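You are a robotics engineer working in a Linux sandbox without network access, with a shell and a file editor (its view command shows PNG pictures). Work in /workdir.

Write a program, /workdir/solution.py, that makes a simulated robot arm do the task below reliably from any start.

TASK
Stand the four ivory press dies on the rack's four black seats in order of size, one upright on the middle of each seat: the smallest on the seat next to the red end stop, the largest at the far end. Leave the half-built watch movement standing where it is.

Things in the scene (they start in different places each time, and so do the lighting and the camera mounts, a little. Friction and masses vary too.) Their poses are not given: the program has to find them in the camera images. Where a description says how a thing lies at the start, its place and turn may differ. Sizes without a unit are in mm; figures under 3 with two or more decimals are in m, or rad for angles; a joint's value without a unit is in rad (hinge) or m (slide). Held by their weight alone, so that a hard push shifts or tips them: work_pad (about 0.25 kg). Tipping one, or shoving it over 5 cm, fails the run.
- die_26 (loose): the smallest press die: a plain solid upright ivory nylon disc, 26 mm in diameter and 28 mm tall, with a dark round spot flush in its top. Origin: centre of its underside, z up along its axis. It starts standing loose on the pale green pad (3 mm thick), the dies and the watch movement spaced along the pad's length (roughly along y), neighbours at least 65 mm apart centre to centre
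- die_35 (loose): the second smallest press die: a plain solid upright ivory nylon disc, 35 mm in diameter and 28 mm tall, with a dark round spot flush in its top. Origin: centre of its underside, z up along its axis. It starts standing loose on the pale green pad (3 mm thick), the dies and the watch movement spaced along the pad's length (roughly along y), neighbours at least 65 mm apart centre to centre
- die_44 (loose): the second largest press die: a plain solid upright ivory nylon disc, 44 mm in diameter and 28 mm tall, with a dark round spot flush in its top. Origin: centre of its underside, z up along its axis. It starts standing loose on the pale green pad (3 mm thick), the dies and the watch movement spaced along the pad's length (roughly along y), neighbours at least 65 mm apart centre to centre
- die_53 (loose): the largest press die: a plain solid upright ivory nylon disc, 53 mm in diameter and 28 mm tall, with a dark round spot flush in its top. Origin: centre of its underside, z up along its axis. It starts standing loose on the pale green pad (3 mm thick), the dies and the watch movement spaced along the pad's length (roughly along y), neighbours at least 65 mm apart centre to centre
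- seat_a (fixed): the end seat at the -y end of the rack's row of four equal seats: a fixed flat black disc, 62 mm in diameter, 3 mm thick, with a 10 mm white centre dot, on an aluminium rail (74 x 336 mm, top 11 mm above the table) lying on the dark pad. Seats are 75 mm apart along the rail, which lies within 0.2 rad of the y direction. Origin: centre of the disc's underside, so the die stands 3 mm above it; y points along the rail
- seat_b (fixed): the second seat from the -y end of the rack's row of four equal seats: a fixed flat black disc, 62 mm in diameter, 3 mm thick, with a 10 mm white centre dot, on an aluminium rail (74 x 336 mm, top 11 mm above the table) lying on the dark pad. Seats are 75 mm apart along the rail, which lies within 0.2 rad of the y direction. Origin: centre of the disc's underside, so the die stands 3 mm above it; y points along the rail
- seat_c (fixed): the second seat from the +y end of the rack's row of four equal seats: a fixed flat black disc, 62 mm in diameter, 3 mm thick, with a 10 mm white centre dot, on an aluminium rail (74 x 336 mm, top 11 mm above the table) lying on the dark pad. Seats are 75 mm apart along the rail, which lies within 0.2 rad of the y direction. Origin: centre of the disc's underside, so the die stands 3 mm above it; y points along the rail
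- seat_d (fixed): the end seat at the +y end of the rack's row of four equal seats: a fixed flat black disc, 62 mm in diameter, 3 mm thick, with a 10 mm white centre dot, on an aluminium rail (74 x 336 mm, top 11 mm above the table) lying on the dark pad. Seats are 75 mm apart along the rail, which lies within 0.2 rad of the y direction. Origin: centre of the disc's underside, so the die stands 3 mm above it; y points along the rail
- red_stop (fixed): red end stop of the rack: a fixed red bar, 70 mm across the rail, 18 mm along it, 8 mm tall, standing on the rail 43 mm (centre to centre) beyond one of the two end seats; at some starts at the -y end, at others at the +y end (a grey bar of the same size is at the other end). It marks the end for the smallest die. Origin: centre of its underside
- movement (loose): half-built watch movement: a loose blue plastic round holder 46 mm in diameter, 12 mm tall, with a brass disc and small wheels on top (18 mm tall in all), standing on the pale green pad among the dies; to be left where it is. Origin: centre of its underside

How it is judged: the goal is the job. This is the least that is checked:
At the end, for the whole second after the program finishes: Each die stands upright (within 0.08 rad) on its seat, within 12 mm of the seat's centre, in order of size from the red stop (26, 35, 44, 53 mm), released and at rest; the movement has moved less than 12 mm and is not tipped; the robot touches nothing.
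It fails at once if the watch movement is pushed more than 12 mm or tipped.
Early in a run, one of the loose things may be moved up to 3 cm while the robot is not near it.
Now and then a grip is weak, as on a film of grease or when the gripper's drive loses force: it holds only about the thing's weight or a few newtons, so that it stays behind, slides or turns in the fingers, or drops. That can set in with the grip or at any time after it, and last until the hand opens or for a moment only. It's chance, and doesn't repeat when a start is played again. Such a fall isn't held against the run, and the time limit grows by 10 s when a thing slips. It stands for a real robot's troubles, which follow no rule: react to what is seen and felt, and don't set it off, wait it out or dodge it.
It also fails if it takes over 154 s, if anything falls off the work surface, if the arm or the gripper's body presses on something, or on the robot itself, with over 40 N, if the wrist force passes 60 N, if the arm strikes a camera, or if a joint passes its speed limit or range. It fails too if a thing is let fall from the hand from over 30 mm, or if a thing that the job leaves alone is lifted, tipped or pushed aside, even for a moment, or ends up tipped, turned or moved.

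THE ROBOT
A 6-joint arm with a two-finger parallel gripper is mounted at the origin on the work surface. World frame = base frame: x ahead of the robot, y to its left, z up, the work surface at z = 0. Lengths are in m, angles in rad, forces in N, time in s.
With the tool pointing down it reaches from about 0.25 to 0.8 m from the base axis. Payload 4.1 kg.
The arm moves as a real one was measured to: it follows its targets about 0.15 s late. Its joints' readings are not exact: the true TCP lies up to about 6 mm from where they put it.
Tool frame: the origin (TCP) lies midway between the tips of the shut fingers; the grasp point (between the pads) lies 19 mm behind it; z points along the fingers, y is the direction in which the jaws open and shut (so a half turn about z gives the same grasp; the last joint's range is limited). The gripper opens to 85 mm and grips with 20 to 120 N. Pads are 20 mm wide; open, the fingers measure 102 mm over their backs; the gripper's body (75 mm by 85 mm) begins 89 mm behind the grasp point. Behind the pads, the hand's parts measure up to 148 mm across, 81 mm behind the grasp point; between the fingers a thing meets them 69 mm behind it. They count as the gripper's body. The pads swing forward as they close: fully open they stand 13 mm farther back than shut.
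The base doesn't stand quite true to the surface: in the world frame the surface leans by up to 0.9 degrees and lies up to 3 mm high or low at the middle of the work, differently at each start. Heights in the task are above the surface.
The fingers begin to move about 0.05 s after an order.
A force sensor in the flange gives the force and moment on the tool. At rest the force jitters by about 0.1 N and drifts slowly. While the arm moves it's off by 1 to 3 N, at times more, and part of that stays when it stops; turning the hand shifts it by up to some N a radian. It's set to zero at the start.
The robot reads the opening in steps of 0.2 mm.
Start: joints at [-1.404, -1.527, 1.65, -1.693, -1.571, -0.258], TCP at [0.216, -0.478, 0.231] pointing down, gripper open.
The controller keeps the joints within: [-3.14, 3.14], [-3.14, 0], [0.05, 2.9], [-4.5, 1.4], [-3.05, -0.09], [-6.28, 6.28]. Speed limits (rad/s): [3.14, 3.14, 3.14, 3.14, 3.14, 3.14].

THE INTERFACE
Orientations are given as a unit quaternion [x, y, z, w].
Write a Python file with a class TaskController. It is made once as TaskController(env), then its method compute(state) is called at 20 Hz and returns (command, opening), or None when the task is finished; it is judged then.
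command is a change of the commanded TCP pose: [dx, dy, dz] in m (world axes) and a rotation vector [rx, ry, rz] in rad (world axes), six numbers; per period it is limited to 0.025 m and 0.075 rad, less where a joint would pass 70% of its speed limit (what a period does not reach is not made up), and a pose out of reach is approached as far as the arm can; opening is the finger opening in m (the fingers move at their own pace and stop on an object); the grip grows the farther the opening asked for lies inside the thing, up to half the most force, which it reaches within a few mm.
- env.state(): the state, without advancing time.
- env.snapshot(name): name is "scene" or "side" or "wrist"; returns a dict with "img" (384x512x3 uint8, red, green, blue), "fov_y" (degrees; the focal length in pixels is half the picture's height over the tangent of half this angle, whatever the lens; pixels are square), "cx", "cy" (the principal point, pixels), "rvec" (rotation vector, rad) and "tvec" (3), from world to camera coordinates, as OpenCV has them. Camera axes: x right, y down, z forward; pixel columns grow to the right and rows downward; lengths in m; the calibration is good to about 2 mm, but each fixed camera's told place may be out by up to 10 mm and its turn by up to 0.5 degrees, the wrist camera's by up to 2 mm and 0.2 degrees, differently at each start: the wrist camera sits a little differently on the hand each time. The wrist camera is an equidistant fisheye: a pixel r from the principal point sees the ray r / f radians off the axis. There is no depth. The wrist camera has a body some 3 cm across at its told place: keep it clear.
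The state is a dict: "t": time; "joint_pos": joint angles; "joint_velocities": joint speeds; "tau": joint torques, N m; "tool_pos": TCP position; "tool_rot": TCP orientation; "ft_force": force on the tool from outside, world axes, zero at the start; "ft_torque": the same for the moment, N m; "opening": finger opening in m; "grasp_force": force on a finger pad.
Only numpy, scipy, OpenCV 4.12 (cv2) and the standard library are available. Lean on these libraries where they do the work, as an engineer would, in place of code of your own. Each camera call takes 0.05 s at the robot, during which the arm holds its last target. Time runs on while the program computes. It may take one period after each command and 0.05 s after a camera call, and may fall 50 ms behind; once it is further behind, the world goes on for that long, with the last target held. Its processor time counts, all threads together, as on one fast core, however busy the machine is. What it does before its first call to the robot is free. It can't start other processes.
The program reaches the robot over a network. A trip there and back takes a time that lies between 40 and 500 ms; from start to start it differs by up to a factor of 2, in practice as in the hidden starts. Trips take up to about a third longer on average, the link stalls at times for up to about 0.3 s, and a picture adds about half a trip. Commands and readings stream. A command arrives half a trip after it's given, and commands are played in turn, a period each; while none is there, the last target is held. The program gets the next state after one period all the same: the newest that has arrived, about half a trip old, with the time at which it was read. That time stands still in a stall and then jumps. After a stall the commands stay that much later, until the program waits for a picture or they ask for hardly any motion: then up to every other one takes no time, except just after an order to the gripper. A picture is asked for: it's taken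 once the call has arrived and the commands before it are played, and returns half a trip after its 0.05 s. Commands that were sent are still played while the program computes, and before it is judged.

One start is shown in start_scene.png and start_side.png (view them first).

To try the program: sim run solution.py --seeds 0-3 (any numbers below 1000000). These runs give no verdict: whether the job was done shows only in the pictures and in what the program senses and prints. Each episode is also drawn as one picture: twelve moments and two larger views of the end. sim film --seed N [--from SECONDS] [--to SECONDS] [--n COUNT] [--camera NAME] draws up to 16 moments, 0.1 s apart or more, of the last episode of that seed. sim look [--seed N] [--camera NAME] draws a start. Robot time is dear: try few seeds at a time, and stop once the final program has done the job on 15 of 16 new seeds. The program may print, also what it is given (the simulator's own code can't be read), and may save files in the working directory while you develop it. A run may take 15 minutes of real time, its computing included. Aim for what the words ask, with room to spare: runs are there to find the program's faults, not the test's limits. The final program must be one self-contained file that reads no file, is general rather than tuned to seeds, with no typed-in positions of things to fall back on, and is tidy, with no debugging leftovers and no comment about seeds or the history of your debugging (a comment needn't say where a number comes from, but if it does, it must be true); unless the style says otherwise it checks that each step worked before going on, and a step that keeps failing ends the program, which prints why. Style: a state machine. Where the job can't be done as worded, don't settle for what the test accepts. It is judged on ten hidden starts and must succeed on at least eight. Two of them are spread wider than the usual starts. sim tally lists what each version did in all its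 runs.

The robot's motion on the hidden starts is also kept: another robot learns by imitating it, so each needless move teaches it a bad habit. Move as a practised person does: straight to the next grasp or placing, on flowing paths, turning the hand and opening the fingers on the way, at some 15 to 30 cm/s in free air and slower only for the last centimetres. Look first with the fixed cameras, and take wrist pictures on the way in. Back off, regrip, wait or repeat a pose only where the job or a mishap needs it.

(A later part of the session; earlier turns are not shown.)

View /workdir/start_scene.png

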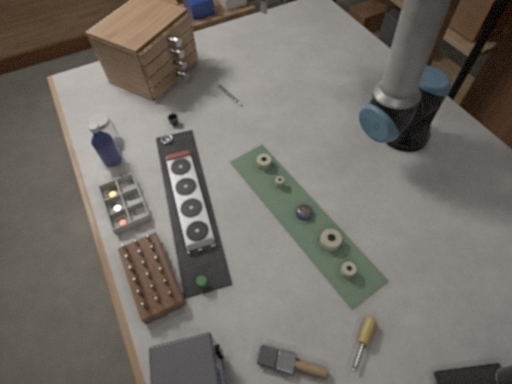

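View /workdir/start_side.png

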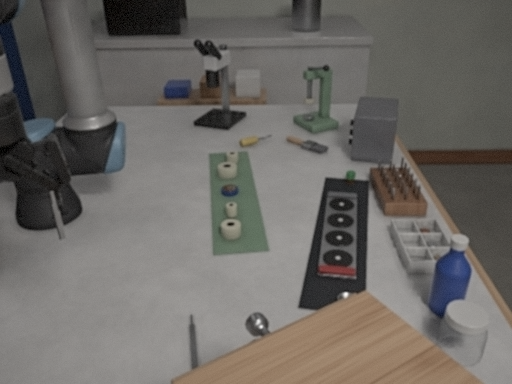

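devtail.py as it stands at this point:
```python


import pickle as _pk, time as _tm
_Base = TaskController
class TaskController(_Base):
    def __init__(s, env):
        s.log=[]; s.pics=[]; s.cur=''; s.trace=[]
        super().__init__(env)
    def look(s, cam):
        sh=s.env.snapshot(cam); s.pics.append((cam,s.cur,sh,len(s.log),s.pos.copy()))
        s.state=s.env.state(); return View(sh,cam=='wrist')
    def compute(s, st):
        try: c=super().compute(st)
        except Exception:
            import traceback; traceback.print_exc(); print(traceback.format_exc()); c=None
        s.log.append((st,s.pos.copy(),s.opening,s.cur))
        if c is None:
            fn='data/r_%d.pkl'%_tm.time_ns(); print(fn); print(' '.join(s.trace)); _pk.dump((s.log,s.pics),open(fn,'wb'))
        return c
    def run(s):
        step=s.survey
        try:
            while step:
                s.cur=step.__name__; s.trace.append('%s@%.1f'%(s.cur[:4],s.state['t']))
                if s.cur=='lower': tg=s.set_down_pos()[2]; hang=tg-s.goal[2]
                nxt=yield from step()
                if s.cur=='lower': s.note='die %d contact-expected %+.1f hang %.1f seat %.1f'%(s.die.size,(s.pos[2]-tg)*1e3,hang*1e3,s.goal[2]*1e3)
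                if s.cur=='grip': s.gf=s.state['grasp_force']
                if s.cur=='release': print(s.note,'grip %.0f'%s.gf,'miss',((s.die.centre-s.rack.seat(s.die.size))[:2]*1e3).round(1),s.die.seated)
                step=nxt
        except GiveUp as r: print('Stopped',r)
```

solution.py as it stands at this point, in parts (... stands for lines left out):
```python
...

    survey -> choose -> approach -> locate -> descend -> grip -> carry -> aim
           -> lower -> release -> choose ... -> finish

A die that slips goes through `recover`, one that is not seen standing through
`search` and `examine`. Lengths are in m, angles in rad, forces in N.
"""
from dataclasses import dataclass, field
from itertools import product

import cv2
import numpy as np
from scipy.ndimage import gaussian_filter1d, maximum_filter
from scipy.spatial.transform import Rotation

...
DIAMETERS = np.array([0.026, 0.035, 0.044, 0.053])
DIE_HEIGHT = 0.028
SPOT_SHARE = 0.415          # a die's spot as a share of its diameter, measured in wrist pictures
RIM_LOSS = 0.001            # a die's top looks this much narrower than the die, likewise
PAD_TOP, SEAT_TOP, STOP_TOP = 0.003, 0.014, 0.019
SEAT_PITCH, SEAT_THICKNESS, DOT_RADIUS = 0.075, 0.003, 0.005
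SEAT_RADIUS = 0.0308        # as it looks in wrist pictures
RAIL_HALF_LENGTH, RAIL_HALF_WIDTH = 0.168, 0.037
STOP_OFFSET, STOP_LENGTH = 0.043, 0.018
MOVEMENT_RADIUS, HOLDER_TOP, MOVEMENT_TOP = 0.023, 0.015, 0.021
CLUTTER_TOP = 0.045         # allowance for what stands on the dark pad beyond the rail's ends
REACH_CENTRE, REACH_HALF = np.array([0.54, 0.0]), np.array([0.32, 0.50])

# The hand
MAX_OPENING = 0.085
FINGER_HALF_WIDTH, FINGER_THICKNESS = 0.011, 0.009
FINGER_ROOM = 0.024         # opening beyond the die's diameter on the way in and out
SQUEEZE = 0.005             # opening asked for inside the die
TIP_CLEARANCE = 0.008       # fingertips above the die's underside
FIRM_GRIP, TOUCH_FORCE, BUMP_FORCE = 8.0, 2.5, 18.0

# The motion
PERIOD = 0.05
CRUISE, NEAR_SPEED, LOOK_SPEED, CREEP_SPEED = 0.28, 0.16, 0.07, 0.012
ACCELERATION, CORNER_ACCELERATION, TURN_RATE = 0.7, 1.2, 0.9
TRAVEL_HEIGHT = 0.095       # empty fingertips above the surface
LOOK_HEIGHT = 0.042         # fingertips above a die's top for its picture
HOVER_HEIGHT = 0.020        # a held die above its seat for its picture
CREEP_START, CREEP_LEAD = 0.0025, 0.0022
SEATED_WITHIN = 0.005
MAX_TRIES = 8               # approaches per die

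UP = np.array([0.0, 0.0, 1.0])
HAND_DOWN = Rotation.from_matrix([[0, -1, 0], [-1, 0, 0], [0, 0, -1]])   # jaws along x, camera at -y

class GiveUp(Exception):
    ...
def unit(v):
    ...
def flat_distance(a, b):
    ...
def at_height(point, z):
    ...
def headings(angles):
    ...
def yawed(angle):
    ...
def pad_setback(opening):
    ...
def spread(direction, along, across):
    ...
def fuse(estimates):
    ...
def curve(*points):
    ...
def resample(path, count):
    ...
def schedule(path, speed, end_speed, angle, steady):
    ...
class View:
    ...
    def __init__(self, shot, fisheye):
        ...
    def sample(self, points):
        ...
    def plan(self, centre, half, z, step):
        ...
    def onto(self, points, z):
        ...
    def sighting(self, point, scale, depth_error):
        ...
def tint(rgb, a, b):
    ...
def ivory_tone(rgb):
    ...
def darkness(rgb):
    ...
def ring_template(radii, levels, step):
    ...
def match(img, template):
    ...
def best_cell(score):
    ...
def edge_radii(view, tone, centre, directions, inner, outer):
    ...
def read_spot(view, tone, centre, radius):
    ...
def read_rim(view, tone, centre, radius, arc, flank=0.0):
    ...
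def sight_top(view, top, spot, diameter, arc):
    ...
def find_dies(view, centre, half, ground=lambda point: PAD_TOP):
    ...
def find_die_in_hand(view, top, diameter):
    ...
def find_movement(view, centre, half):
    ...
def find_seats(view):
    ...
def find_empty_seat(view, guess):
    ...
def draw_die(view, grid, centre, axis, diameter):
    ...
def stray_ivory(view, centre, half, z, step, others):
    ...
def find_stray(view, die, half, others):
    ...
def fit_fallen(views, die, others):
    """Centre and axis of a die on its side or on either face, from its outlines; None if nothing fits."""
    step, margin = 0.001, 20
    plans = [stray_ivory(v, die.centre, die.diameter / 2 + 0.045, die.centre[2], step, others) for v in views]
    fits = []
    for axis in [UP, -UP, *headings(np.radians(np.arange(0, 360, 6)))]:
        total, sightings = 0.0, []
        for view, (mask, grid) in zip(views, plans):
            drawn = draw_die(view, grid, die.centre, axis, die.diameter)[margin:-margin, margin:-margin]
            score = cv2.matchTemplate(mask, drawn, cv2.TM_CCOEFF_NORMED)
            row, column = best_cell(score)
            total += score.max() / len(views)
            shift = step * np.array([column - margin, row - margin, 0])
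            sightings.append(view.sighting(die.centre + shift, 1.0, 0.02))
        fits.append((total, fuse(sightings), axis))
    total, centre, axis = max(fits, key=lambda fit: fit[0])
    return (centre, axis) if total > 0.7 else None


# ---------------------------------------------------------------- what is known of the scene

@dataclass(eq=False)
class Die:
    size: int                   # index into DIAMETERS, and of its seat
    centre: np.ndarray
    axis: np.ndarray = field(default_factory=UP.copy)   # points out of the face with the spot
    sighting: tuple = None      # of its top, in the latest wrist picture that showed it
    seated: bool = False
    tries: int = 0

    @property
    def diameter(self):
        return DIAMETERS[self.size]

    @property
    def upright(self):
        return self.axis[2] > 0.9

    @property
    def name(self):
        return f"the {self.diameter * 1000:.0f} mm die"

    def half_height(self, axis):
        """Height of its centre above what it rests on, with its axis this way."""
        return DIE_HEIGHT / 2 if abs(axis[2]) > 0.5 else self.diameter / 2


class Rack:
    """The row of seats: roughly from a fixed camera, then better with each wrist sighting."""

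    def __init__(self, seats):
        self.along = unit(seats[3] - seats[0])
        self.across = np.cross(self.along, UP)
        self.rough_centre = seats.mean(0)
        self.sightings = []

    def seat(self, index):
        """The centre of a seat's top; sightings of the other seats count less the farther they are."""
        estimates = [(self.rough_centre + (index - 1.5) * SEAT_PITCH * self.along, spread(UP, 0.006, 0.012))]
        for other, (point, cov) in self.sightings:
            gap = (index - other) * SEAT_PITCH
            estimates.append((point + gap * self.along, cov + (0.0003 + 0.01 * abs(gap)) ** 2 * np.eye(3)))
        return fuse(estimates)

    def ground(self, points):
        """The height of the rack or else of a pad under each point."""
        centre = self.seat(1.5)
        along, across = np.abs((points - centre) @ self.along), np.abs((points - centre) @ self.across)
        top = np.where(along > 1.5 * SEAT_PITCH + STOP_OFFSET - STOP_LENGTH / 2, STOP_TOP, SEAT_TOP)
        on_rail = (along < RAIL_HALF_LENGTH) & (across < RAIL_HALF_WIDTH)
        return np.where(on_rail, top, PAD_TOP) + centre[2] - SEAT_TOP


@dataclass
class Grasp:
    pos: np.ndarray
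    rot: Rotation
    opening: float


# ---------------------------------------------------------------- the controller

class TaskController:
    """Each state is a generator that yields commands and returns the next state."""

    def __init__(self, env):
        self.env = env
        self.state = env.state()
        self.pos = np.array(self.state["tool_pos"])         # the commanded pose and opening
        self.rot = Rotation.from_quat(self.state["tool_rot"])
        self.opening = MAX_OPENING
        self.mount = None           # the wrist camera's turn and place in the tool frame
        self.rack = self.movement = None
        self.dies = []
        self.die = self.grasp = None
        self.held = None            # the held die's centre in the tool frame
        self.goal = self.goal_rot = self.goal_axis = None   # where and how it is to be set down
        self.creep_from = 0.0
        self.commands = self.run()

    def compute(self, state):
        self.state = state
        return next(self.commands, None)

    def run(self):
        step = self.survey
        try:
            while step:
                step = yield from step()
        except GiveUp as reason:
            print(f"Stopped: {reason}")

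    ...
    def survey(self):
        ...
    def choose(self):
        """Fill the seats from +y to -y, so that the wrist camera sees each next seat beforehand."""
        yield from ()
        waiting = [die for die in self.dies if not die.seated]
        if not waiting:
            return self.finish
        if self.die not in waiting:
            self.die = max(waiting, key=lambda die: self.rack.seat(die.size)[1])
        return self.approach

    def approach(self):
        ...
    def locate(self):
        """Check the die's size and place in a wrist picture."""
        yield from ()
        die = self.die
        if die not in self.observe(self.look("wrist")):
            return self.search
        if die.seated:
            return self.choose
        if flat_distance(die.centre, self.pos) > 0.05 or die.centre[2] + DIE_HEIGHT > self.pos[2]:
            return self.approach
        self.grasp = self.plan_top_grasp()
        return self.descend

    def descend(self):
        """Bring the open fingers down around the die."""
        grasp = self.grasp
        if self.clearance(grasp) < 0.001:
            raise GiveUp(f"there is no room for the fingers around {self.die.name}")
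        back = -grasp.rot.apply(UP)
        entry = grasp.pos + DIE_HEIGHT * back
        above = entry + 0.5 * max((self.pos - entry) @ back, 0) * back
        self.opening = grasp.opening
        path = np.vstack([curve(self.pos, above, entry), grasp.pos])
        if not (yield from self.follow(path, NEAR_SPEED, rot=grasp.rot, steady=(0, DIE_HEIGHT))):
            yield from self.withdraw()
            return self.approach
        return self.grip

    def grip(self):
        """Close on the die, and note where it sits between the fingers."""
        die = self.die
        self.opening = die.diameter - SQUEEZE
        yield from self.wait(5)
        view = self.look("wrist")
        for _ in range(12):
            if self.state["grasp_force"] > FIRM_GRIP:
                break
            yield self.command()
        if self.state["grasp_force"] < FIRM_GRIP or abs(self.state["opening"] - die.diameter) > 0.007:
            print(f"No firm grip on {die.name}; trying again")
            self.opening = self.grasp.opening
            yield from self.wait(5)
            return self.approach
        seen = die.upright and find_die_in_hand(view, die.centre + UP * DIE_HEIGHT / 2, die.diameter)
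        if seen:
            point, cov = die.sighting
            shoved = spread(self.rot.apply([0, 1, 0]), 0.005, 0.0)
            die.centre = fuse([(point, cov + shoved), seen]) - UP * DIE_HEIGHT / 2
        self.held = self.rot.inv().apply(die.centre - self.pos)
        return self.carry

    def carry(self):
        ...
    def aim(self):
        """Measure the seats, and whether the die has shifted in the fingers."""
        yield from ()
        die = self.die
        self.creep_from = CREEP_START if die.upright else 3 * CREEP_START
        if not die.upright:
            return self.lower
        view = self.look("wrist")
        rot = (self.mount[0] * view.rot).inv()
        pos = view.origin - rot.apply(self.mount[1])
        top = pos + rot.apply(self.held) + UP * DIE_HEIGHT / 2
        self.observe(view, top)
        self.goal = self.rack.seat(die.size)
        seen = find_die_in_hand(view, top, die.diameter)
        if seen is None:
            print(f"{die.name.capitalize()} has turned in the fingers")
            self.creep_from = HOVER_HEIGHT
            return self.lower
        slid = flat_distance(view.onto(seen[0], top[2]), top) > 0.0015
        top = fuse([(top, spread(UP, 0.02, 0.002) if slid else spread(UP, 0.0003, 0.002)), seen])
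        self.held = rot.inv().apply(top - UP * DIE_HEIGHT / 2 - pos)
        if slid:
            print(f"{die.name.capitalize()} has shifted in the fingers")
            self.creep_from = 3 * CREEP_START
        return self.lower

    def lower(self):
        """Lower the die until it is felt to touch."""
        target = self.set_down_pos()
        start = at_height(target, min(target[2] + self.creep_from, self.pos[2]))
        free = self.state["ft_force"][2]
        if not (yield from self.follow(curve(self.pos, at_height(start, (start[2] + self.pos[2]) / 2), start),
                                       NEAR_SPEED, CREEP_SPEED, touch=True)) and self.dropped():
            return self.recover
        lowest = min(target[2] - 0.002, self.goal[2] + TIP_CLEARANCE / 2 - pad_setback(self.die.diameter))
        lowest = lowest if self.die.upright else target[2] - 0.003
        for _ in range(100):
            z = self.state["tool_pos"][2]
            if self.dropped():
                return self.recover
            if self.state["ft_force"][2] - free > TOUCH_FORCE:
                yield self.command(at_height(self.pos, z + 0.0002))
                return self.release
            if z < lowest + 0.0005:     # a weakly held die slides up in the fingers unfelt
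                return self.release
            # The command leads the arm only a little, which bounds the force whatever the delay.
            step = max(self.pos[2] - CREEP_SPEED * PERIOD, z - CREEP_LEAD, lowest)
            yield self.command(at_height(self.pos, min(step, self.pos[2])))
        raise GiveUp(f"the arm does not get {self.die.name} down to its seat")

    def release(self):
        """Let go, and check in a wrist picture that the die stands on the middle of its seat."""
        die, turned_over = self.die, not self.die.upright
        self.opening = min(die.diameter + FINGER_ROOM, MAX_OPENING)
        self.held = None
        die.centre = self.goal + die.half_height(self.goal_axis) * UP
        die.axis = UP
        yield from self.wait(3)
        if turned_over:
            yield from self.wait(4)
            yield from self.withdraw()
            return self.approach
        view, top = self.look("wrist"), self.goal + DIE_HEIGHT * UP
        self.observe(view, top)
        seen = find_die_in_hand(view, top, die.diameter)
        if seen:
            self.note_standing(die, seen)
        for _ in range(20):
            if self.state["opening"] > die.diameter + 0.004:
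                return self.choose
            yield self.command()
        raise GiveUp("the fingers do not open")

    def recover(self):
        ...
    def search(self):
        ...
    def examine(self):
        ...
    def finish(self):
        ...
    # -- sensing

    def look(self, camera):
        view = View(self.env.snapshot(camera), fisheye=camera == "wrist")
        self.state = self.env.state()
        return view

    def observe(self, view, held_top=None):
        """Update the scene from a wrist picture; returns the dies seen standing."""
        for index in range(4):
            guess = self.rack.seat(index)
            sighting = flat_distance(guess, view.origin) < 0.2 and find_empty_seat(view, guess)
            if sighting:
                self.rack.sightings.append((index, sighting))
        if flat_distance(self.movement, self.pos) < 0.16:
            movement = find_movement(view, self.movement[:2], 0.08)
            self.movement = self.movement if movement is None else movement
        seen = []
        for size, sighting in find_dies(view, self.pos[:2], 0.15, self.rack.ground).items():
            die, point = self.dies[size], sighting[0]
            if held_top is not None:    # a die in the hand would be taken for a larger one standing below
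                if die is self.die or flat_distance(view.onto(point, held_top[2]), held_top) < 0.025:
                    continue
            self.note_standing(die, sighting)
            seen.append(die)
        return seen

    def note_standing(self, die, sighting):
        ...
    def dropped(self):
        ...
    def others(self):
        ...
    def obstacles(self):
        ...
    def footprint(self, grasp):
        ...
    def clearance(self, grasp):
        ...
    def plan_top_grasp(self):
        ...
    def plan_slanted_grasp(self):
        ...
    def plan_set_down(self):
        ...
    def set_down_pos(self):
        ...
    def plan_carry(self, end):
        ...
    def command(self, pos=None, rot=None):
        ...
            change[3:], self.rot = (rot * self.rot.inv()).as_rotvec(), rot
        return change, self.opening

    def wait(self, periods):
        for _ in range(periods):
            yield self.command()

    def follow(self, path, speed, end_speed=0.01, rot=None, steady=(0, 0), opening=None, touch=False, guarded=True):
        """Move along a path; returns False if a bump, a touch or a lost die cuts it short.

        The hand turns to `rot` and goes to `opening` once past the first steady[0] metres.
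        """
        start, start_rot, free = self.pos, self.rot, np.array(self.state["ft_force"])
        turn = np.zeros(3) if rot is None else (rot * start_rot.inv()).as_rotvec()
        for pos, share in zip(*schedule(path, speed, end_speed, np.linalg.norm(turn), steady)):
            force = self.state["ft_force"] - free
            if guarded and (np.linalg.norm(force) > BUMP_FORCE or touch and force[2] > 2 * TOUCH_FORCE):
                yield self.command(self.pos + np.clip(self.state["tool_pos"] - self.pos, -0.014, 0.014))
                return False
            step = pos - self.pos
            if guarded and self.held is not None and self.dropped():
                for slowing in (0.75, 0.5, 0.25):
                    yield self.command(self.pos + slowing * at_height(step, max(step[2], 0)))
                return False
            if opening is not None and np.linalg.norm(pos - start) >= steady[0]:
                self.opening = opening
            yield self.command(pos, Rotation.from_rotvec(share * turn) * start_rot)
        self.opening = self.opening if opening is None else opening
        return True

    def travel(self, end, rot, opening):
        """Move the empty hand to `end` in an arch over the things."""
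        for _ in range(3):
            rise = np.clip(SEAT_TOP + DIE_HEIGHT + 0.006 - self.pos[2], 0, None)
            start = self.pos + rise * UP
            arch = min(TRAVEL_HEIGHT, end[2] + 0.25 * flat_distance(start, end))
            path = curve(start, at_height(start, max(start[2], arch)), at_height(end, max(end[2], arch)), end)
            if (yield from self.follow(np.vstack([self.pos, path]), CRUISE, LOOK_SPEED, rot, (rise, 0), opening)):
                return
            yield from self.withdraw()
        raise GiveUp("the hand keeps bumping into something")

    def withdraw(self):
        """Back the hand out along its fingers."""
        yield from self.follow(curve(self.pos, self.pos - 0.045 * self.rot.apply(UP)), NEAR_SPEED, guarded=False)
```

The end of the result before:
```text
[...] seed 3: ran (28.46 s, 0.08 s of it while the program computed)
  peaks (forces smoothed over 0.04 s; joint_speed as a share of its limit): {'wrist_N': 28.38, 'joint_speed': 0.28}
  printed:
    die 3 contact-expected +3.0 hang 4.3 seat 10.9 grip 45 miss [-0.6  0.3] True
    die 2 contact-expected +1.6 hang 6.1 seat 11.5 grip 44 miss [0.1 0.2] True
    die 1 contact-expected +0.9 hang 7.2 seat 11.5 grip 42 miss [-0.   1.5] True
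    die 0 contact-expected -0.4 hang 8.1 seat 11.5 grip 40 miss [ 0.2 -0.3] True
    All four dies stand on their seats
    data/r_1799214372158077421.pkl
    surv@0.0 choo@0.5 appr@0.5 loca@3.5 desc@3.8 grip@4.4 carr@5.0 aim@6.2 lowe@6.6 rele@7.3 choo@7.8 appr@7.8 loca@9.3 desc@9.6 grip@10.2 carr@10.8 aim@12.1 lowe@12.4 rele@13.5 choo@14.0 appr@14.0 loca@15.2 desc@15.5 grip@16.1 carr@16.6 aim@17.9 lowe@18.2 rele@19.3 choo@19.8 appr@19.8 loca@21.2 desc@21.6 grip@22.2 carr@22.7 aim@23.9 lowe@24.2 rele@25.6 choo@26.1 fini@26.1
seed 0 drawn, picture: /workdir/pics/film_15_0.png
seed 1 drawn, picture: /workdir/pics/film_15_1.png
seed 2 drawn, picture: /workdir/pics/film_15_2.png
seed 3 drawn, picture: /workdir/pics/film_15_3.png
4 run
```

```bash
cd /workdir; cat > t7.py <<'E'
import pickle,sys,numpy as np
np.set_printoptions(precision=2,suppress=True,linewidth=220)
log,pics=pickle.load(open(sys.argv[1],'rb'));a,b=map(float,sys.argv[2:4])
for st,p,o,c in log:
    if a<=st['t']<=b: print('%.2f %-8s'%(st['t'],c),(p*1e3).round(1),(st['tool_pos']*1e3).round(1),st['ft_force'],'%.1f %.1f %.1f'%(o*1e3,st['opening']*1e3,st['grasp_force']))
E
python3 t7.py data/r_1799214377234345542.pkl 3.1 4.4; echo; python3 t7.py data/r_1799214374913358402.pkl 25.8 27.3;echo; python3 t7.py data/r_1799214374913358402.pkl 7.0 9.2; echo; python3 t7.py data/r_1799214386420893453.pkl 23.5 27
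```

```text
3.12 descend  [410.5 -96.5  20.4] [ 404.8 -100.2   63.4] [ 2.95 -1.1   0.13] 77.0 77.1 0.0
3.17 descend  [410.5 -96.5  15.6] [406.8 -99.1  58.2] [ 2.12 -1.02 -0.15] 77.0 77.1 0.0
3.22 descend  [410.5 -96.5  12.5] [408.5 -98.1  51.8] [ 2.56 -1.99  1.26] 77.0 77.1 0.0
3.27 descend  [410.5 -96.5  11.2] [409.5 -97.4  44.7] [ 3.27 -1.    1.11] 77.0 77.1 0.0
3.32 grip     [410.5 -96.5  11.2] [410.1 -97.1  37.3] [ 3.68 -2.71 -0.18] 48.0 77.1 0.0
3.36 grip     [410.5 -96.5  11.2] [410.3 -96.9  31.3] [ 2.53 -2.15 -0.83] 48.0 77.1 0.0
3.42 grip     [410.5 -96.5  11.2] [410.4 -96.7  23.9] [ 1.63 -1.29 -0.04] 48.0 77.1 0.0
3.47 grip     [410.5 -96.5  11.2] [410.4 -96.6  18.9] [ 2.32 -0.77 -0.69] 48.0 77.1 0.0
3.50 grip     [410.5 -96.5  11.2] [410.3 -96.5  16.4] [ 3.08 -0.53 -1.27] 48.0 77.1 0.0
3.57 carry    [410.5 -96.5  13.1] [410.3 -96.5  13.4] [ 2.67 -1.76 -0.62] 48.0 68.7 0.0
3.88 carry    [410.5 -96.5  16.5] [411.2 -97.   12.1] [ 0.15  0.53 19.  ] 48.0 48.9 44.9
3.92 carry    [410.5 -96.5  21.6] [411.2 -97.   12.1] [-0.05  0.76 18.91] 48.0 48.9 44.9
3.98 carry    [410.5 -96.5  28.3] [411.2 -97.   12.1] [ 0.06  0.66 19.49] 48.0 48.9 44.9
4.03 carry    [411.1 -96.1  35. ] [411.1 -96.9  12.1] [ 3.16 -1.3   8.31] 48.0 48.9 44.4
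4.08 carry    [410.7 -96.7  21. ] [410.7 -96.7  12.4] [ 2.6  -1.06 -1.91] 48.0 48.9 44.2
4.12 recover  [410.7 -96.7  22.8] [410.3 -96.4  13.6] [ 2.63 -1.79 -2.55] 48.0 48.9 44.3
4.17 recover  [410.7 -96.7  26. ] [410.2 -96.4  15.7] [ 2.34 -1.91 -2.52] 48.0 48.9 44.3
4.22 recover  [410.7 -96.7  30.8] [410.2 -96.4  20.4] [ 2.89 -2.15 -1.87] 48.0 48.9 44.3
4.27 recover  [410.7 -96.7  37.1] [410.5 -96.4  24.6] [ 2.65 -1.58  0.78] 48.0 48.9 44.3
4.33 recover  [410.7 -96.7  44.6] [411.3 -96.8  26.3] [ 2.59 -1.21 -0.77] 48.0 48.9 44.3
4.38 recover  [410.7 -96.7  51.8] [410.9 -96.7  24.9] [ 2.11 -0.6  -2.43] 48.0 48.9 44.3

25.84 carry    [ 469.  -177.8   52.9] [497.  -93.3  52.9] [-0.6  -1.04  0.08] 48.0 48.9 45.2
25.89 carry    [ 461.3 -182.8   52.9] [ 494.8 -106.3   52.9] [-0.45  0.54 -1.61] 48.0 48.9 45.2
25.93 carry    [ 452.7 -184.8   52.9] [ 492.8 -117.1   52.9] [-0.92 -0.09 -0.17] 48.0 48.9 45.2
25.99 carry    [ 442.9 -184.1   52.8] [ 489.5 -132.4   52.9] [-2.65 -0.85 -0.34] 48.0 48.9 45.2
26.03 carry    [ 432.4 -182.4   52.4] [ 486.4 -143.1   52.8] [-0.53 -1.39 -0.1 ] 48.0 48.9 45.2
26.09 carry    [ 423.4 -180.9   51.1] [ 480.8 -157.    52.8] [ 1.72 -1.15 -1.  ] 48.0 48.9 45.2
26.13 carry    [ 416.3 -179.8   48.9] [ 476.  -165.4   52.8] [-1.45 -2.48 -1.37] 48.0 48.9 45.2
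26.19 carry    [ 411.9 -179.1   45.4] [ 468.2 -174.4   52.8] [-0.89 -2.13 -0.92] 48.0 48.9 45.2
26.24 carry    [ 410.4 -178.8   41.5] [ 460.4 -179.3   52.8] [ 0.37 -2.55 -1.28] 48.0 48.9 45.2
26.29 lower    [ 410.5 -178.8   39.8] [ 451.7 -181.7   52.8] [-0.67 -1.61 -1.24] 48.0 48.9 45.2
26.63 lower    [ 410.6 -178.6   36.7] [ 411.7 -179.    42.6] [-2.02 -0.67 -0.78] 48.0 48.9 45.2
26.68 lower    [ 410.7 -178.5   32.2] [ 411.1 -178.9   42. ] [-1.69 -0.7  -0.3 ] 48.0 48.9 45.2
26.73 lower    [ 410.8 -178.5   28. ] [ 410.7 -178.9   41.7] [-1.94 -0.88 -0.42] 48.0 48.9 45.2
26.78 lower    [ 410.8 -178.4   25.2] [ 410.5 -178.8   41.6] [-1.62 -0.6  -0.57] 48.0 48.9 45.2
26.83 lower    [ 410.8 -178.4   24. ] [ 410.5 -178.8   41.3] [-1.94 -0.61 -0.1 ] 48.0 48.9 45.2
26.88 lower    [ 410.8 -178.4   24. ] [ 410.5 -178.8   40.6] [-2.15 -0.54  0.27] 48.0 48.9 45.2
26.93 lower    [ 410.8 -178.4   39. ] [ 410.6 -178.7   38.8] [-1.66 -0.48  1.17] 48.0 48.9 45.2
26.98 release  [ 410.8 -178.4   39. ] [ 410.7 -178.7   35.4] [-1.69 -0.19  0.2 ] 77.0 48.9 45.2
27.03 release  [ 410.8 -178.4   39. ] [ 410.7 -178.6   31.9] [-1.94  0.28  0.13] 77.0 48.9 45.2
27.08 release  [ 410.8 -178.4   39. ] [ 410.7 -178.4   28.8] [-1.84 -0.89 -0.89] 77.0 48.9 45.2
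27.13 finish   [ 410.8 -178.4   40.7] [ 410.7 -178.4   26.6] [-1.24 -1.33 -1.13] 77.0 48.9 45.2

7.10 lower    [448.9  46.2  38.1] [452.5  48.3  43.9] [-2.33 -0.53 -0.49] 21.0 21.8 40.4
7.17 lower    [447.5  44.8  34.4] [451.7  48.4  43. ] [-2.01 -0.48 -0.51] 21.0 21.8 40.4
7.22 lower    [446.6  43.9  30.7] [451.4  48.4  42.6] [-1.71 -0.34 -0.32] 21.0 21.8 40.4
7.27 lower    [446.2  43.6  27.7] [451.3  48.4  42.4] [-1.55 -0.88 -0.12] 21.0 21.8 40.4
7.32 lower    [446.2  43.5  26.3] [451.1  48.2  42.1] [-1.82 -1.07  0.22] 21.0 21.8 40.4
7.36 lower    [446.2  43.5  26.3] [450.7  47.9  41.5] [-2.26 -0.76  0.68] 21.0 21.8 40.4
7.42 lower    [446.2  43.5  26.3] [449.8  47.   39.6] [-1.71 -0.75  0.13] 21.0 21.8 40.4
7.47 lower    [446.2  43.5  26.3] [448.8  46.   37.1] [-1.18 -1.21  1.05] 21.0 21.8 40.4
7.52 lower    [446.2  43.5  26.3] [447.8  45.   34. ] [-2.14 -0.86  0.29] 21.0 21.8 40.4
7.56 lower    [446.2  43.5  26.3] [447.2  44.5  31.5] [-2.12 -1.22 -0.75] 21.0 21.8 40.4
7.61 lower    [446.2  43.5  26.3] [446.6  44.1  29.2] [-1.96 -0.66 -1.2 ] 21.0 21.8 40.4
7.67 lower    [446.2  43.5  25.7] [446.4  43.8  27.7] [-1.67 -1.57 -0.55] 21.0 21.8 40.4
7.72 lower    [446.2  43.5  25.1] [446.2  43.7  26.8] [-1.33 -0.79 -0.26] 21.0 21.8 40.4
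7.76 lower    [446.2  43.5  24.5] [446.1  43.6  26.6] [-1.44 -1.2   0.04] 21.0 21.8 40.4
7.82 lower    [446.2  43.5  24.2] [446.1  43.6  26.4] [-1.65 -0.69  0.47] 21.0 21.8 40.4
7.87 lower    [446.2  43.5  24.2] [446.2  43.5  26.4] [-1.57 -0.67  0.16] 21.0 21.8 40.4
7.92 lower    [446.2  43.5  24. ] [446.2  43.5  26.2] [-1.83 -0.84  0.12] 21.0 21.8 40.4
7.97 lower    [446.2  43.5  23.7] [446.2  43.6  25.9] [-1.06 -0.76  0.2 ] 21.0 21.8 40.4
8.02 lower    [446.2  43.5  23.3] [446.2  43.5  25.5] [-1.56 -0.54  0.51] 21.0 21.8 40.4
8.07 lower    [446.2  43.5  22.8] [446.2  43.5  25. ] [-1.85 -0.09 -0.1 ] 21.0 21.8 40.4
8.12 lower    [446.2  43.5  22.5] [446.1  43.6  24.7] [-1.74 -0.65  0.22] 21.0 21.8 40.4
8.16 lower    [446.2  43.5  22.2] [446.2  43.6  24.4] [-1.2 -0.4 -0.2] 21.0 21.8 40.4
8.22 lower    [446.2  43.5  22. ] [446.2  43.6  24.2] [-1.53 -0.28 -0.37] 21.0 21.8 40.4
8.27 lower    [446.2  43.5  21.8] [446.2  43.5  24. ] [-1.82 -0.63 -0.31] 21.0 21.8 40.4
8.31 lower    [446.2  43.5  21.5] [446.2  43.5  23.7] [-1.9  -0.41  0.29] 21.0 21.8 40.4
8.35 lower    [446.2  43.5  21.2] [446.2  43.5  23.4] [-1.83 -0.77 -0.04] 21.0 21.8 40.4
8.42 lower    [446.2  43.5  20.7] [446.1  43.5  22.9] [-1.66 -0.69  0.24] 21.0 21.8 40.4
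8.47 lower    [446.2  43.5  20.4] [446.1  43.5  22.6] [-1.66 -0.75 -0.25] 21.0 21.8 40.4
8.52 lower    [446.2  43.5  20.1] [446.1  43.5  22.3] [-2.14 -0.63  0.09] 21.0 21.8 40.4
8.57 lower    [446.2  43.5  22.3] [446.3  43.5  22.1] [-3.45 -0.36  7.08] 21.0 21.8 41.1
8.61 release  [446.2  43.5  22.3] [446.4  43.5  22.1] [-3.99  0.06 10.82] 50.0 21.8 41.4
8.66 release  [446.2  43.5  22.3] [446.6  43.4  22. ] [-5.39 -0.01 16.09] 50.0 21.8 41.9
8.72 release  [446.2  43.5  22.3] [446.9  43.4  21.9] [-6.73  0.3  23.34] 50.0 21.8 42.5
8.76 approach [446.2  43.5  24.2] [447.1  43.3  21.8] [-7.28  0.53 28.21] 50.0 21.8 43.0
9.11 approach [446.2  43.5  27.8] [446.2  43.5  22.3] [-1.62 -0.96  0.03] 50.0 50.0 0.0
9.15 approach [446.2  43.5  33.1] [446.2  43.5  22.3] [-1.49 -0.59  0.15] 50.0 50.0 0.0

23.52 grip     [487.  111.   10.3] [486.8 111.   14.6] [-1.03 -0.41 -0.24] 48.0 76.4 0.0
23.57 carry    [487.  111.   12.2] [486.9 111.   12.6] [ 0.06 -0.68  0.04] 48.0 69.7 0.0
23.88 carry    [487.  111.   15.7] [487.6 111.   11.2] [ 0.97 -0.78  3.62] 48.0 48.9 44.2
23.94 carry    [487.  111.   20.9] [487.5 111.   10.9] [ 0.42 -1.11  5.37] 48.0 48.9 44.9
23.98 carry    [487.  111.   27.9] [487.3 111.   10.7] [-1.19 -1.03 -0.79] 48.0 51.2 8.8
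24.03 carry    [487.5 110.4  34.6] [487.1 111.   10.5] [-0.16 -0.49 -0.21] 48.0 51.2 8.2
24.08 carry    [489.7 107.8  40.2] [486.9 111.   10.9] [-0.23 -0.72 -0.97] 48.0 51.2 8.0
24.14 carry    [493.9 102.8  44.8] [486.8 111.   12.8] [ 0.39 -0.13 -0.86] 48.0 51.2 7.6
24.18 carry    [486.8 111.   30.8] [486.8 111.   15.3] [ 0.39 -0.35 -1.14] 48.0 51.2 6.9
24.23 recover  [486.8 111.   32.5] [486.8 111.   19.7] [-0.66 -0.91 -0.45] 48.0 51.2 6.0
24.24 recover  [486.8 111.   35.8] [486.8 111.   20.6] [-0.83 -0.83 -0.69] 48.0 51.2 5.8
24.34 recover  [486.8 111.   40.5] [488.3 109.5  32. ] [-1.74 -0.46 -0.21] 48.0 50.4 1.1
24.39 recover  [486.8 111.   46.9] [490.4 107.2  37.3] [-0.42 -0.92  0.77] 48.0 48.1 0.0
24.42 recover  [486.8 111.   54.3] [491.4 106.2  39.2] [-0.01 -2.5   2.35] 48.0 48.1 0.0
24.47 recover  [486.8 111.   61.6] [491.6 106.4  39.1] [ 0.72 -1.99  2.23] 48.0 48.1 0.0
24.53 recover  [486.8 111.   67.5] [488.9 108.6  35.6] [-1.01 -1.02 -0.28] 48.0 48.1 0.0
24.57 recover  [486.8 111.   71.8] [487.8 109.6  35.1] [-0.35 -0.98 -0.92] 48.0 48.1 0.0
24.62 recover  [486.8 111.   74.6] [487.1 110.2  36.2] [-0.26 -0.64 -1.55] 48.0 48.1 0.0
24.68 recover  [486.8 111.   75.8] [486.8 110.7  40.8] [-0.39 -0.77 -1.83] 48.0 48.1 0.0
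24.72 carry    [486.8 111.   77.2] [486.7 110.8  44.3] [-0.79 -1.57 -1.85] 48.0 48.1 0.0
24.78 carry    [486.8 111.   78.1] [486.8 110.9  52.4] [ 0.22 -0.2  -0.47] 48.0 48.1 0.0
24.83 carry    [486.8 111.   78.6] [486.9 110.9  58.7] [-0.57  0.57 -0.11] 48.0 48.1 0.0
24.88 approach [487.  111.   77.2] [487.  111.   64.3] [-0.42  0.38  0.33] 77.0 48.1 0.0
24.93 approach [487.3 111.   75.2] [487.  110.9  68.8] [-0.71  0.07  0.12] 77.0 48.1 0.0
24.98 descend  [487.3 111.   73.3] [487.  110.9  72.1] [-0.53 -0.05  0.26] 77.0 48.1 0.0
25.32 descend  [487.4 110.9  69.8] [487.1 111.   75.7] [-0.6  -0.65 -0.57] 77.0 76.4 0.0
25.38 descend  [487.5 110.9  64.5] [487.2 111.   75.4] [-0.53 -0.85 -0.17] 77.0 77.1 0.0
25.44 descend  [487.6 110.8  57.6] [487.2 111.   75.3] [-0.58 -0.5  -0.08] 77.0 77.1 0.0
25.48 descend  [487.7 110.8  49.7] [487.2 110.9  75.2] [-1.09 -0.84  0.45] 77.0 77.1 0.0
25.53 descend  [487.8 110.8  41.8] [487.4 111.   74.5] [-0.75 -0.93  0.95] 77.0 77.1 0.0
25.58 descend  [487.8 110.8  33.9] [487.5 110.9  72.6] [-0.3  -0.72  1.26] 77.0 77.1 0.0
25.63 descend  [487.8 110.8  26.1] [487.6 110.9  69.4] [-0.3  -0.64  1.59] 77.0 77.1 0.0
25.68 descend  [487.8 110.8  19.6] [487.8 110.8  64.9] [-0.49 -0.5   1.64] 77.0 77.1 0.0
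25.73 descend  [487.8 110.8  14.8] [487.8 110.8  59.3] [-1.   -0.56  1.95] 77.0 77.1 0.0
25.78 descend  [487.8 110.8  11.8] [487.9 110.8  52.7] [-0.06 -0.34  0.49] 77.0 77.1 0.0
25.84 descend  [487.8 110.8  10.4] [488.  110.8  44.2] [-1.01 -0.62  0.11] 77.0 77.1 0.0
25.88 grip     [487.8 110.8  10.4] [488.  110.8  37.9] [ 0.72 -0.87 -0.45] 48.0 77.1 0.0
25.93 grip     [487.8 110.8  10.4] [487.9 110.7  30.6] [-0.49 -1.02 -0.84] 48.0 77.1 0.0
25.99 grip     [487.8 110.8  10.4] [487.8 110.7  23.2] [-0.08 -1.29 -1.38] 48.0 77.1 0.0
26.03 grip     [487.8 110.8  10.4] [487.7 110.7  18.9] [-0.78 -0.47 -0.31] 48.0 77.1 0.0
26.08 grip     [487.8 110.8  10.4] [487.6 110.7  15.1] [-0.76 -1.14  0.16] 48.0 76.4 0.0
26.13 carry    [487.8 110.8  12.3] [487.7 110.7  13. ] [-0.71 -0.34 -0.5 ] 48.0 69.7 0.0
26.45 carry    [487.8 110.8  15.8] [488.4 110.7  11.3] [-4.3  -1.12 16.64] 48.0 48.9 44.9
26.49 carry    [487.8 110.8  21. ] [488.4 110.7  11.3] [-4.41 -1.02 16.53] 48.0 48.9 44.8
26.55 carry    [487.8 110.8  27.9] [488.4 110.7  11.3] [-4.26 -0.9  16.58] 48.0 48.9 44.8
26.61 carry    [488.2 110.2  34.7] [488.4 110.7  11.4] [-1.83 -0.62 10.89] 48.0 48.9 44.6
26.65 carry    [488.1 110.7  20.7] [488.1 110.7  11.6] [-0.48 -0.87 -1.78] 48.0 48.9 44.1
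26.70 recover  [488.1 110.7  22.4] [487.6 110.8  12.7] [-0.77 -0.46 -2.73] 48.0 48.9 44.3
26.75 recover  [488.1 110.7  25.6] [487.5 110.8  15.1] [-0.38 -1.15 -1.91] 48.0 48.9 44.3
26.80 recover  [488.1 110.7  30.4] [487.5 110.7  19.1] [-0.81 -0.84 -1.43] 48.0 48.9 44.3
26.85 recover  [488.1 110.7  36.8] [487.7 110.6  24.1] [-0.7  -1.4   0.41] 48.0 48.9 44.3
26.90 recover  [488.1 110.7  44.2] [488.6 110.6  26.1] [ 0.17 -0.87  0.57] 48.0 48.9 44.3
26.95 recover  [488.1 110.7  51.5] [488.3 110.6  24.7] [-0.9  -0.99 -2.26] 48.0 48.9 44.3
```

```bash
cd /workdir; cat > ed.py <<'E'
s=open('solution.py').read()
def rep(a,b):
    global s
    assert s.count(a)==1,(s.count(a),a)
    s=s.replace(a,b)
def between(a,b,new):
    global s
    i=s.index(a);j=s.index(b,i);s=s[:i]+new+s[j:]
def save(): open('solution.py','w').write(s)
E
cat > e1.py <<'E'
exec(open('ed.py').read())
rep("from dataclasses import","from collections import deque\nfrom dataclasses import")
rep("from itertools import product","from inspect import isgenerator\nfrom itertools import product")
s=s.replace("        yield from ()\n","")
rep("step = yield from step()","step = step()\n                if isgenerator(step):\n                    step = yield from step")
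rep('"""Each state is a generator that yields commands and returns the next state."""','"""Each state is a method that returns the next state; one that moves yields its commands first."""')
rep("SQUEEZE = 0.005 ","SQUEEZE = 0.004 ")
rep("FIRM_GRIP, TOUCH_FORCE, BUMP_FORCE = 8.0, 2.5, 18.0","GRIP_RELIEF = 0.0015        # the hand eases up this much as it closes, or the pads press the die down\nFIRM_GRIP, TOUCH_FORCE, BUMP_FORCE = 12.0, 4.5, 15.0")
rep("CREEP_START, CREEP_LEAD = 0.0025, 0.0022","CREEP_START, UNSURE_CREEP_START = 0.001, 0.005     # above where the die is expected to touch\nCREEP_LEAD = 0.0014")
rep("        self.creep_from = 0.0\n","        self.creep_from = 0.0\n        self.forces = deque(maxlen=12)\n        self.free_force = np.zeros(3)       # what the sensor reads with nothing touched\n")
rep("        self.state = state\n","        self.state = state\n        self.forces.append(state[\"ft_force\"])\n")
rep("path = np.vstack([curve(self.pos, above, entry), grasp.pos])","path = np.vstack([curve(self.pos, above, entry), grasp.pos - GRIP_RELIEF * UP])\n        self.zero_force()")
rep('''        yield from self.wait(5)
        view = self.look("wrist")
''','''        yield from self.wait(2)
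        yield self.command(self.grasp.pos)
        yield from self.wait(3)
        view = self.look("wrist")
''')
rep("self.held = self.rot.inv().apply(die.centre - self.pos)","pos, rot = self.hand_pose(view)\n        self.held = rot.inv().apply(die.centre - pos)")
rep('''        rot = (self.mount[0] * view.rot).inv()
        pos = view.origin - rot.apply(self.mount[1])
''','''        pos, rot = self.hand_pose(view)
''')
s=s.replace("3 * CREEP_START","UNSURE_CREEP_START")
rep('''    def observe(''','''    def hand_pose(self, view):
        """The TCP's position and turn when this wrist picture was taken."""
        rot = (self.mount[0] * view.rot).inv()
        return view.origin - rot.apply(self.mount[1]), rot

    def zero_force(self):
        self.free_force = np.median(self.forces, axis=0)

    def force(self):
        return self.state["ft_force"] - self.free_force

    def observe(''')
between('        target = self.set_down_pos()\n        start =','    def release','''        target = self.set_down_pos()
        start = at_height(target, min(target[2] + self.creep_from, self.pos[2]))
        lowest = target[2] - 0.003
        if self.die.upright:
            lowest = min(lowest, self.goal[2] + TIP_CLEARANCE / 2 - pad_setback(self.die.diameter))
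        self.zero_force()
        path = curve(self.pos, at_height(start, (start[2] + self.pos[2]) / 2), start)
        blocked = not (yield from self.follow(path, NEAR_SPEED, CREEP_SPEED, limit=2 * TOUCH_FORCE))
        if blocked:
            yield from self.wait(6)
        for _ in range(160):
            z = self.state["tool_pos"][2]
            if self.dropped():
                return self.recover
            settled = z - self.pos[2] < 2 * CREEP_LEAD
            if self.force()[2] > (TOUCH_FORCE if settled else 2 * TOUCH_FORCE):
                yield self.command(at_height(self.pos, min(z + 0.0005, self.pos[2] + 0.02)))
                return self.release
            if z < lowest + 0.0005:     # a weakly held die slides up in the fingers unfelt
                return self.release
            # The command leads the arm only a little, which bounds the force whatever the delay.
            step = max(self.pos[2] - CREEP_SPEED * PERIOD, z - CREEP_LEAD, lowest)
            yield self.command(at_height(self.pos, min(step, self.pos[2])))
        raise GiveUp(f"the arm does not get {self.die.name} down to its seat")

''')
between('    def follow(','    def travel','''    def follow(self, path, speed, end_speed=0.01, rot=None, steady=(0, 0), opening=None, limit=BUMP_FORCE):
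        """Move along a path; returns False if a lost die or a resistance over `limit` cuts it short.

        The hand turns to `rot` and goes to `opening` once past the first steady[0] metres.
        """
        start, start_rot = self.pos, self.rot
        turn = np.zeros(3) if rot is None else (rot * start_rot.inv()).as_rotvec()
        for pos, share in zip(*schedule(path, speed, end_speed, np.linalg.norm(turn), steady)):
            step = pos - self.pos
            if -self.force() @ step > limit * np.linalg.norm(step):
                yield self.command(self.pos + np.clip(self.state["tool_pos"] - self.pos, -0.014, 0.014))
                return False
            if self.held is not None and self.dropped():
                for slowing in (0.75, 0.5, 0.25):
                    yield self.command(self.pos + slowing * at_height(step, max(step[2], 0)))
                return False
            if opening is not None and np.linalg.norm(pos - start) >= steady[0]:
                self.opening = opening
            yield self.command(pos, Rotation.from_rotvec(share * turn) * start_rot)
        self.opening = self.opening if opening is None else opening
        return True

''')
rep("NEAR_SPEED, guarded=False)","NEAR_SPEED)")
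save()
d=open('devtail.py').read().replace("nxt=yield from step()","nxt=step()\n                if isgenerator(nxt): nxt=yield from nxt");open('devtail.py','w').write(d)
E
python3 e1.py; cat solution.py devtail.py > dev.py; sim run dev.py --seeds 4-7 | grep -v drawn
```

```text
seed 4: ran (32.8 s, 0.08 s of it while the program computed)
  peaks (forces smoothed over 0.04 s; joint_speed as a share of its limit): {'wrist_N': 24.94, 'joint_speed': 0.3}
  printed:
    die 0 contact-expected -4.7 hang 8.3 seat 17.1 grip 38 miss [ 0.2 -0.8] True
    die 1 contact-expected -2.8 hang 7.8 seat 17.5 grip 32 miss [0.2 0.9] True
    die 2 contact-expected -1.2 hang 6.6 seat 16.6 grip 34 miss [ 0.3 -0.2] True
    die 3 contact-expected -0.2 hang 4.9 seat 16.7 grip 35 miss [ 0.2 -0.4] True
    All four dies stand on their seats
    data/r_1799214475461962680.pkl
    surv@0.0 choo@0.5 appr@0.5 loca@2.4 desc@2.7 grip@3.3 carr@4.0 aim@5.8 lowe@6.2 rele@8.6 choo@9.0 appr@9.0 loca@11.1 desc@11.4 grip@12.0 carr@12.6 aim@14.4 lowe@14.7 rele@16.8 choo@17.3 appr@17.3 loca@18.6 desc@19.0 grip@19.6 carr@20.3 aim@21.4 lowe@21.8 rele@23.4 choo@23.9 appr@23.9 loca@25.1 desc@25.5 grip@26.1 carr@26.8 aim@28.2 lowe@28.6 rele@30.0 choo@30.4 fini@30.4
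seed 5: ran (29.12 s, 0.08 s of it while the program computed)
  peaks (forces smoothed over 0.04 s; joint_speed as a share of its limit): {'wrist_N': 17.73, 'joint_speed': 0.26}
  printed:
    die 3 contact-expected +2.3 hang 4.8 seat 13.8 grip 33 miss [0.  0.1] True
    die 2 contact-expected +0.4 hang 5.8 seat 14.1 grip 32 miss [0.2 0.2] True
    die 1 contact-expected -0.2 hang 7.6 seat 13.7 grip 30 miss [0.1 1.4] True
    die 0 contact-expected -1.6 hang 7.6 seat 13.2 grip 30 miss [ 0.3 -0.7] True
    All four dies stand on their seats
    data/r_1799214470873809388.pkl
    surv@0.0 choo@0.4 appr@0.4 loca@3.1 desc@3.4 grip@4.0 carr@4.7 aim@6.3 lowe@6.6 rele@7.3 choo@7.7 appr@7.7 loca@9.2 desc@9.4 grip@10.0 carr@10.6 aim@11.9 lowe@12.2 rele@13.3 choo@13.8 appr@13.8 loca@15.5 desc@15.8 grip@16.4 carr@17.0 aim@18.4 lowe@18.7 rele@20.0 choo@20.4 appr@20.4 loca@21.7 desc@22.0 grip@22.6 carr@23.2 aim@24.4 lowe@24.7 rele@26.4 choo@26.8 fini@26.8
seed 6: ran (31.16 s, 0.07 s of it while the program computed)
  peaks (forces smoothed over 0.04 s; joint_speed as a share of its limit): {'wrist_N': 11.23, 'joint_speed': 0.31}
  printed:
    die 0 contact-expected -2.5 hang 8.1 seat 18.8 grip 29 miss [ 0.2 -1.1] True
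    die 1 contact-expected -1.5 hang 7.5 seat 19.3 grip 30 miss [0.2 1. ] True
    The 44 mm die slipped out; going back for it
    die 2 contact-expected -0.3 hang 6.4 seat 18.6 grip 31 miss [0.1 0. ] True
    die 3 contact-expected +0.9 hang 5.2 seat 18.6 grip 32 miss [ 0.  -0.3] True
    All four dies stand on their seats
    data/r_1799214480134683132.pkl
    surv@0.0 choo@0.4 appr@0.4 loca@2.0 desc@2.4 grip@3.0 carr@3.6 aim@5.5 lowe@5.8 rele@7.5 choo@7.8 appr@7.8 loca@9.3 desc@9.5 grip@10.1 carr@10.6 aim@12.1 lowe@12.4 rele@13.9 choo@14.3 appr@14.3 loca@15.7 desc@15.9 grip@16.5 carr@17.0 reco@17.8 appr@17.8 loca@18.7 desc@19.1 grip@19.7 carr@20.4 aim@21.7 lowe@21.9 rele@23.1 choo@23.5 appr@23.5 loca@24.8 desc@25.0 grip@25.7 carr@26.3 aim@27.5 lowe@27.7 rele@28.6 choo@29.0 fini@29.0
seed 7: ran (29.72 s, 0.07 s of it while the program computed)
  peaks (forces smoothed over 0.04 s; joint_speed as a share of its limit): {'wrist_N': 23.96, 'joint_speed': 0.27}
  printed:
    die 3 contact-expected +1.4 hang 4.2 seat 15.4 grip 33 miss [-0.2 -0.5] True
    die 2 contact-expected +0.1 hang 5.4 seat 14.9 grip 32 miss [ 0.2 -0.2] True
    die 1 contact-expected -1.5 hang 6.5 seat 14.3 grip 31 miss [0.1 0.3] True
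    die 0 contact-expected -1.4 hang 7.8 seat 13.5 grip 29 miss [ 0.2 -0.5] True
    All four dies stand on their seats
    data/r_1799214470549454446.pkl
    surv@0.0 choo@0.4 appr@0.4 loca@3.3 desc@3.6 grip@4.2 carr@4.7 aim@5.9 lowe@6.2 rele@7.0 choo@7.4 appr@7.4 loca@8.9 desc@9.1 grip@9.7 carr@10.3 aim@11.9 lowe@12.4 rele@13.6 choo@14.0 appr@14.0 loca@15.8 desc@16.1 grip@16.7 carr@17.2 aim@19.4 lowe@19.6 rele@21.1 choo@21.5 appr@21.5 loca@22.7 desc@23.0 grip@23.5 carr@24.1 aim@25.3 lowe@25.5 rele@27.0 choo@27.4 fini@27.4
4 run
```

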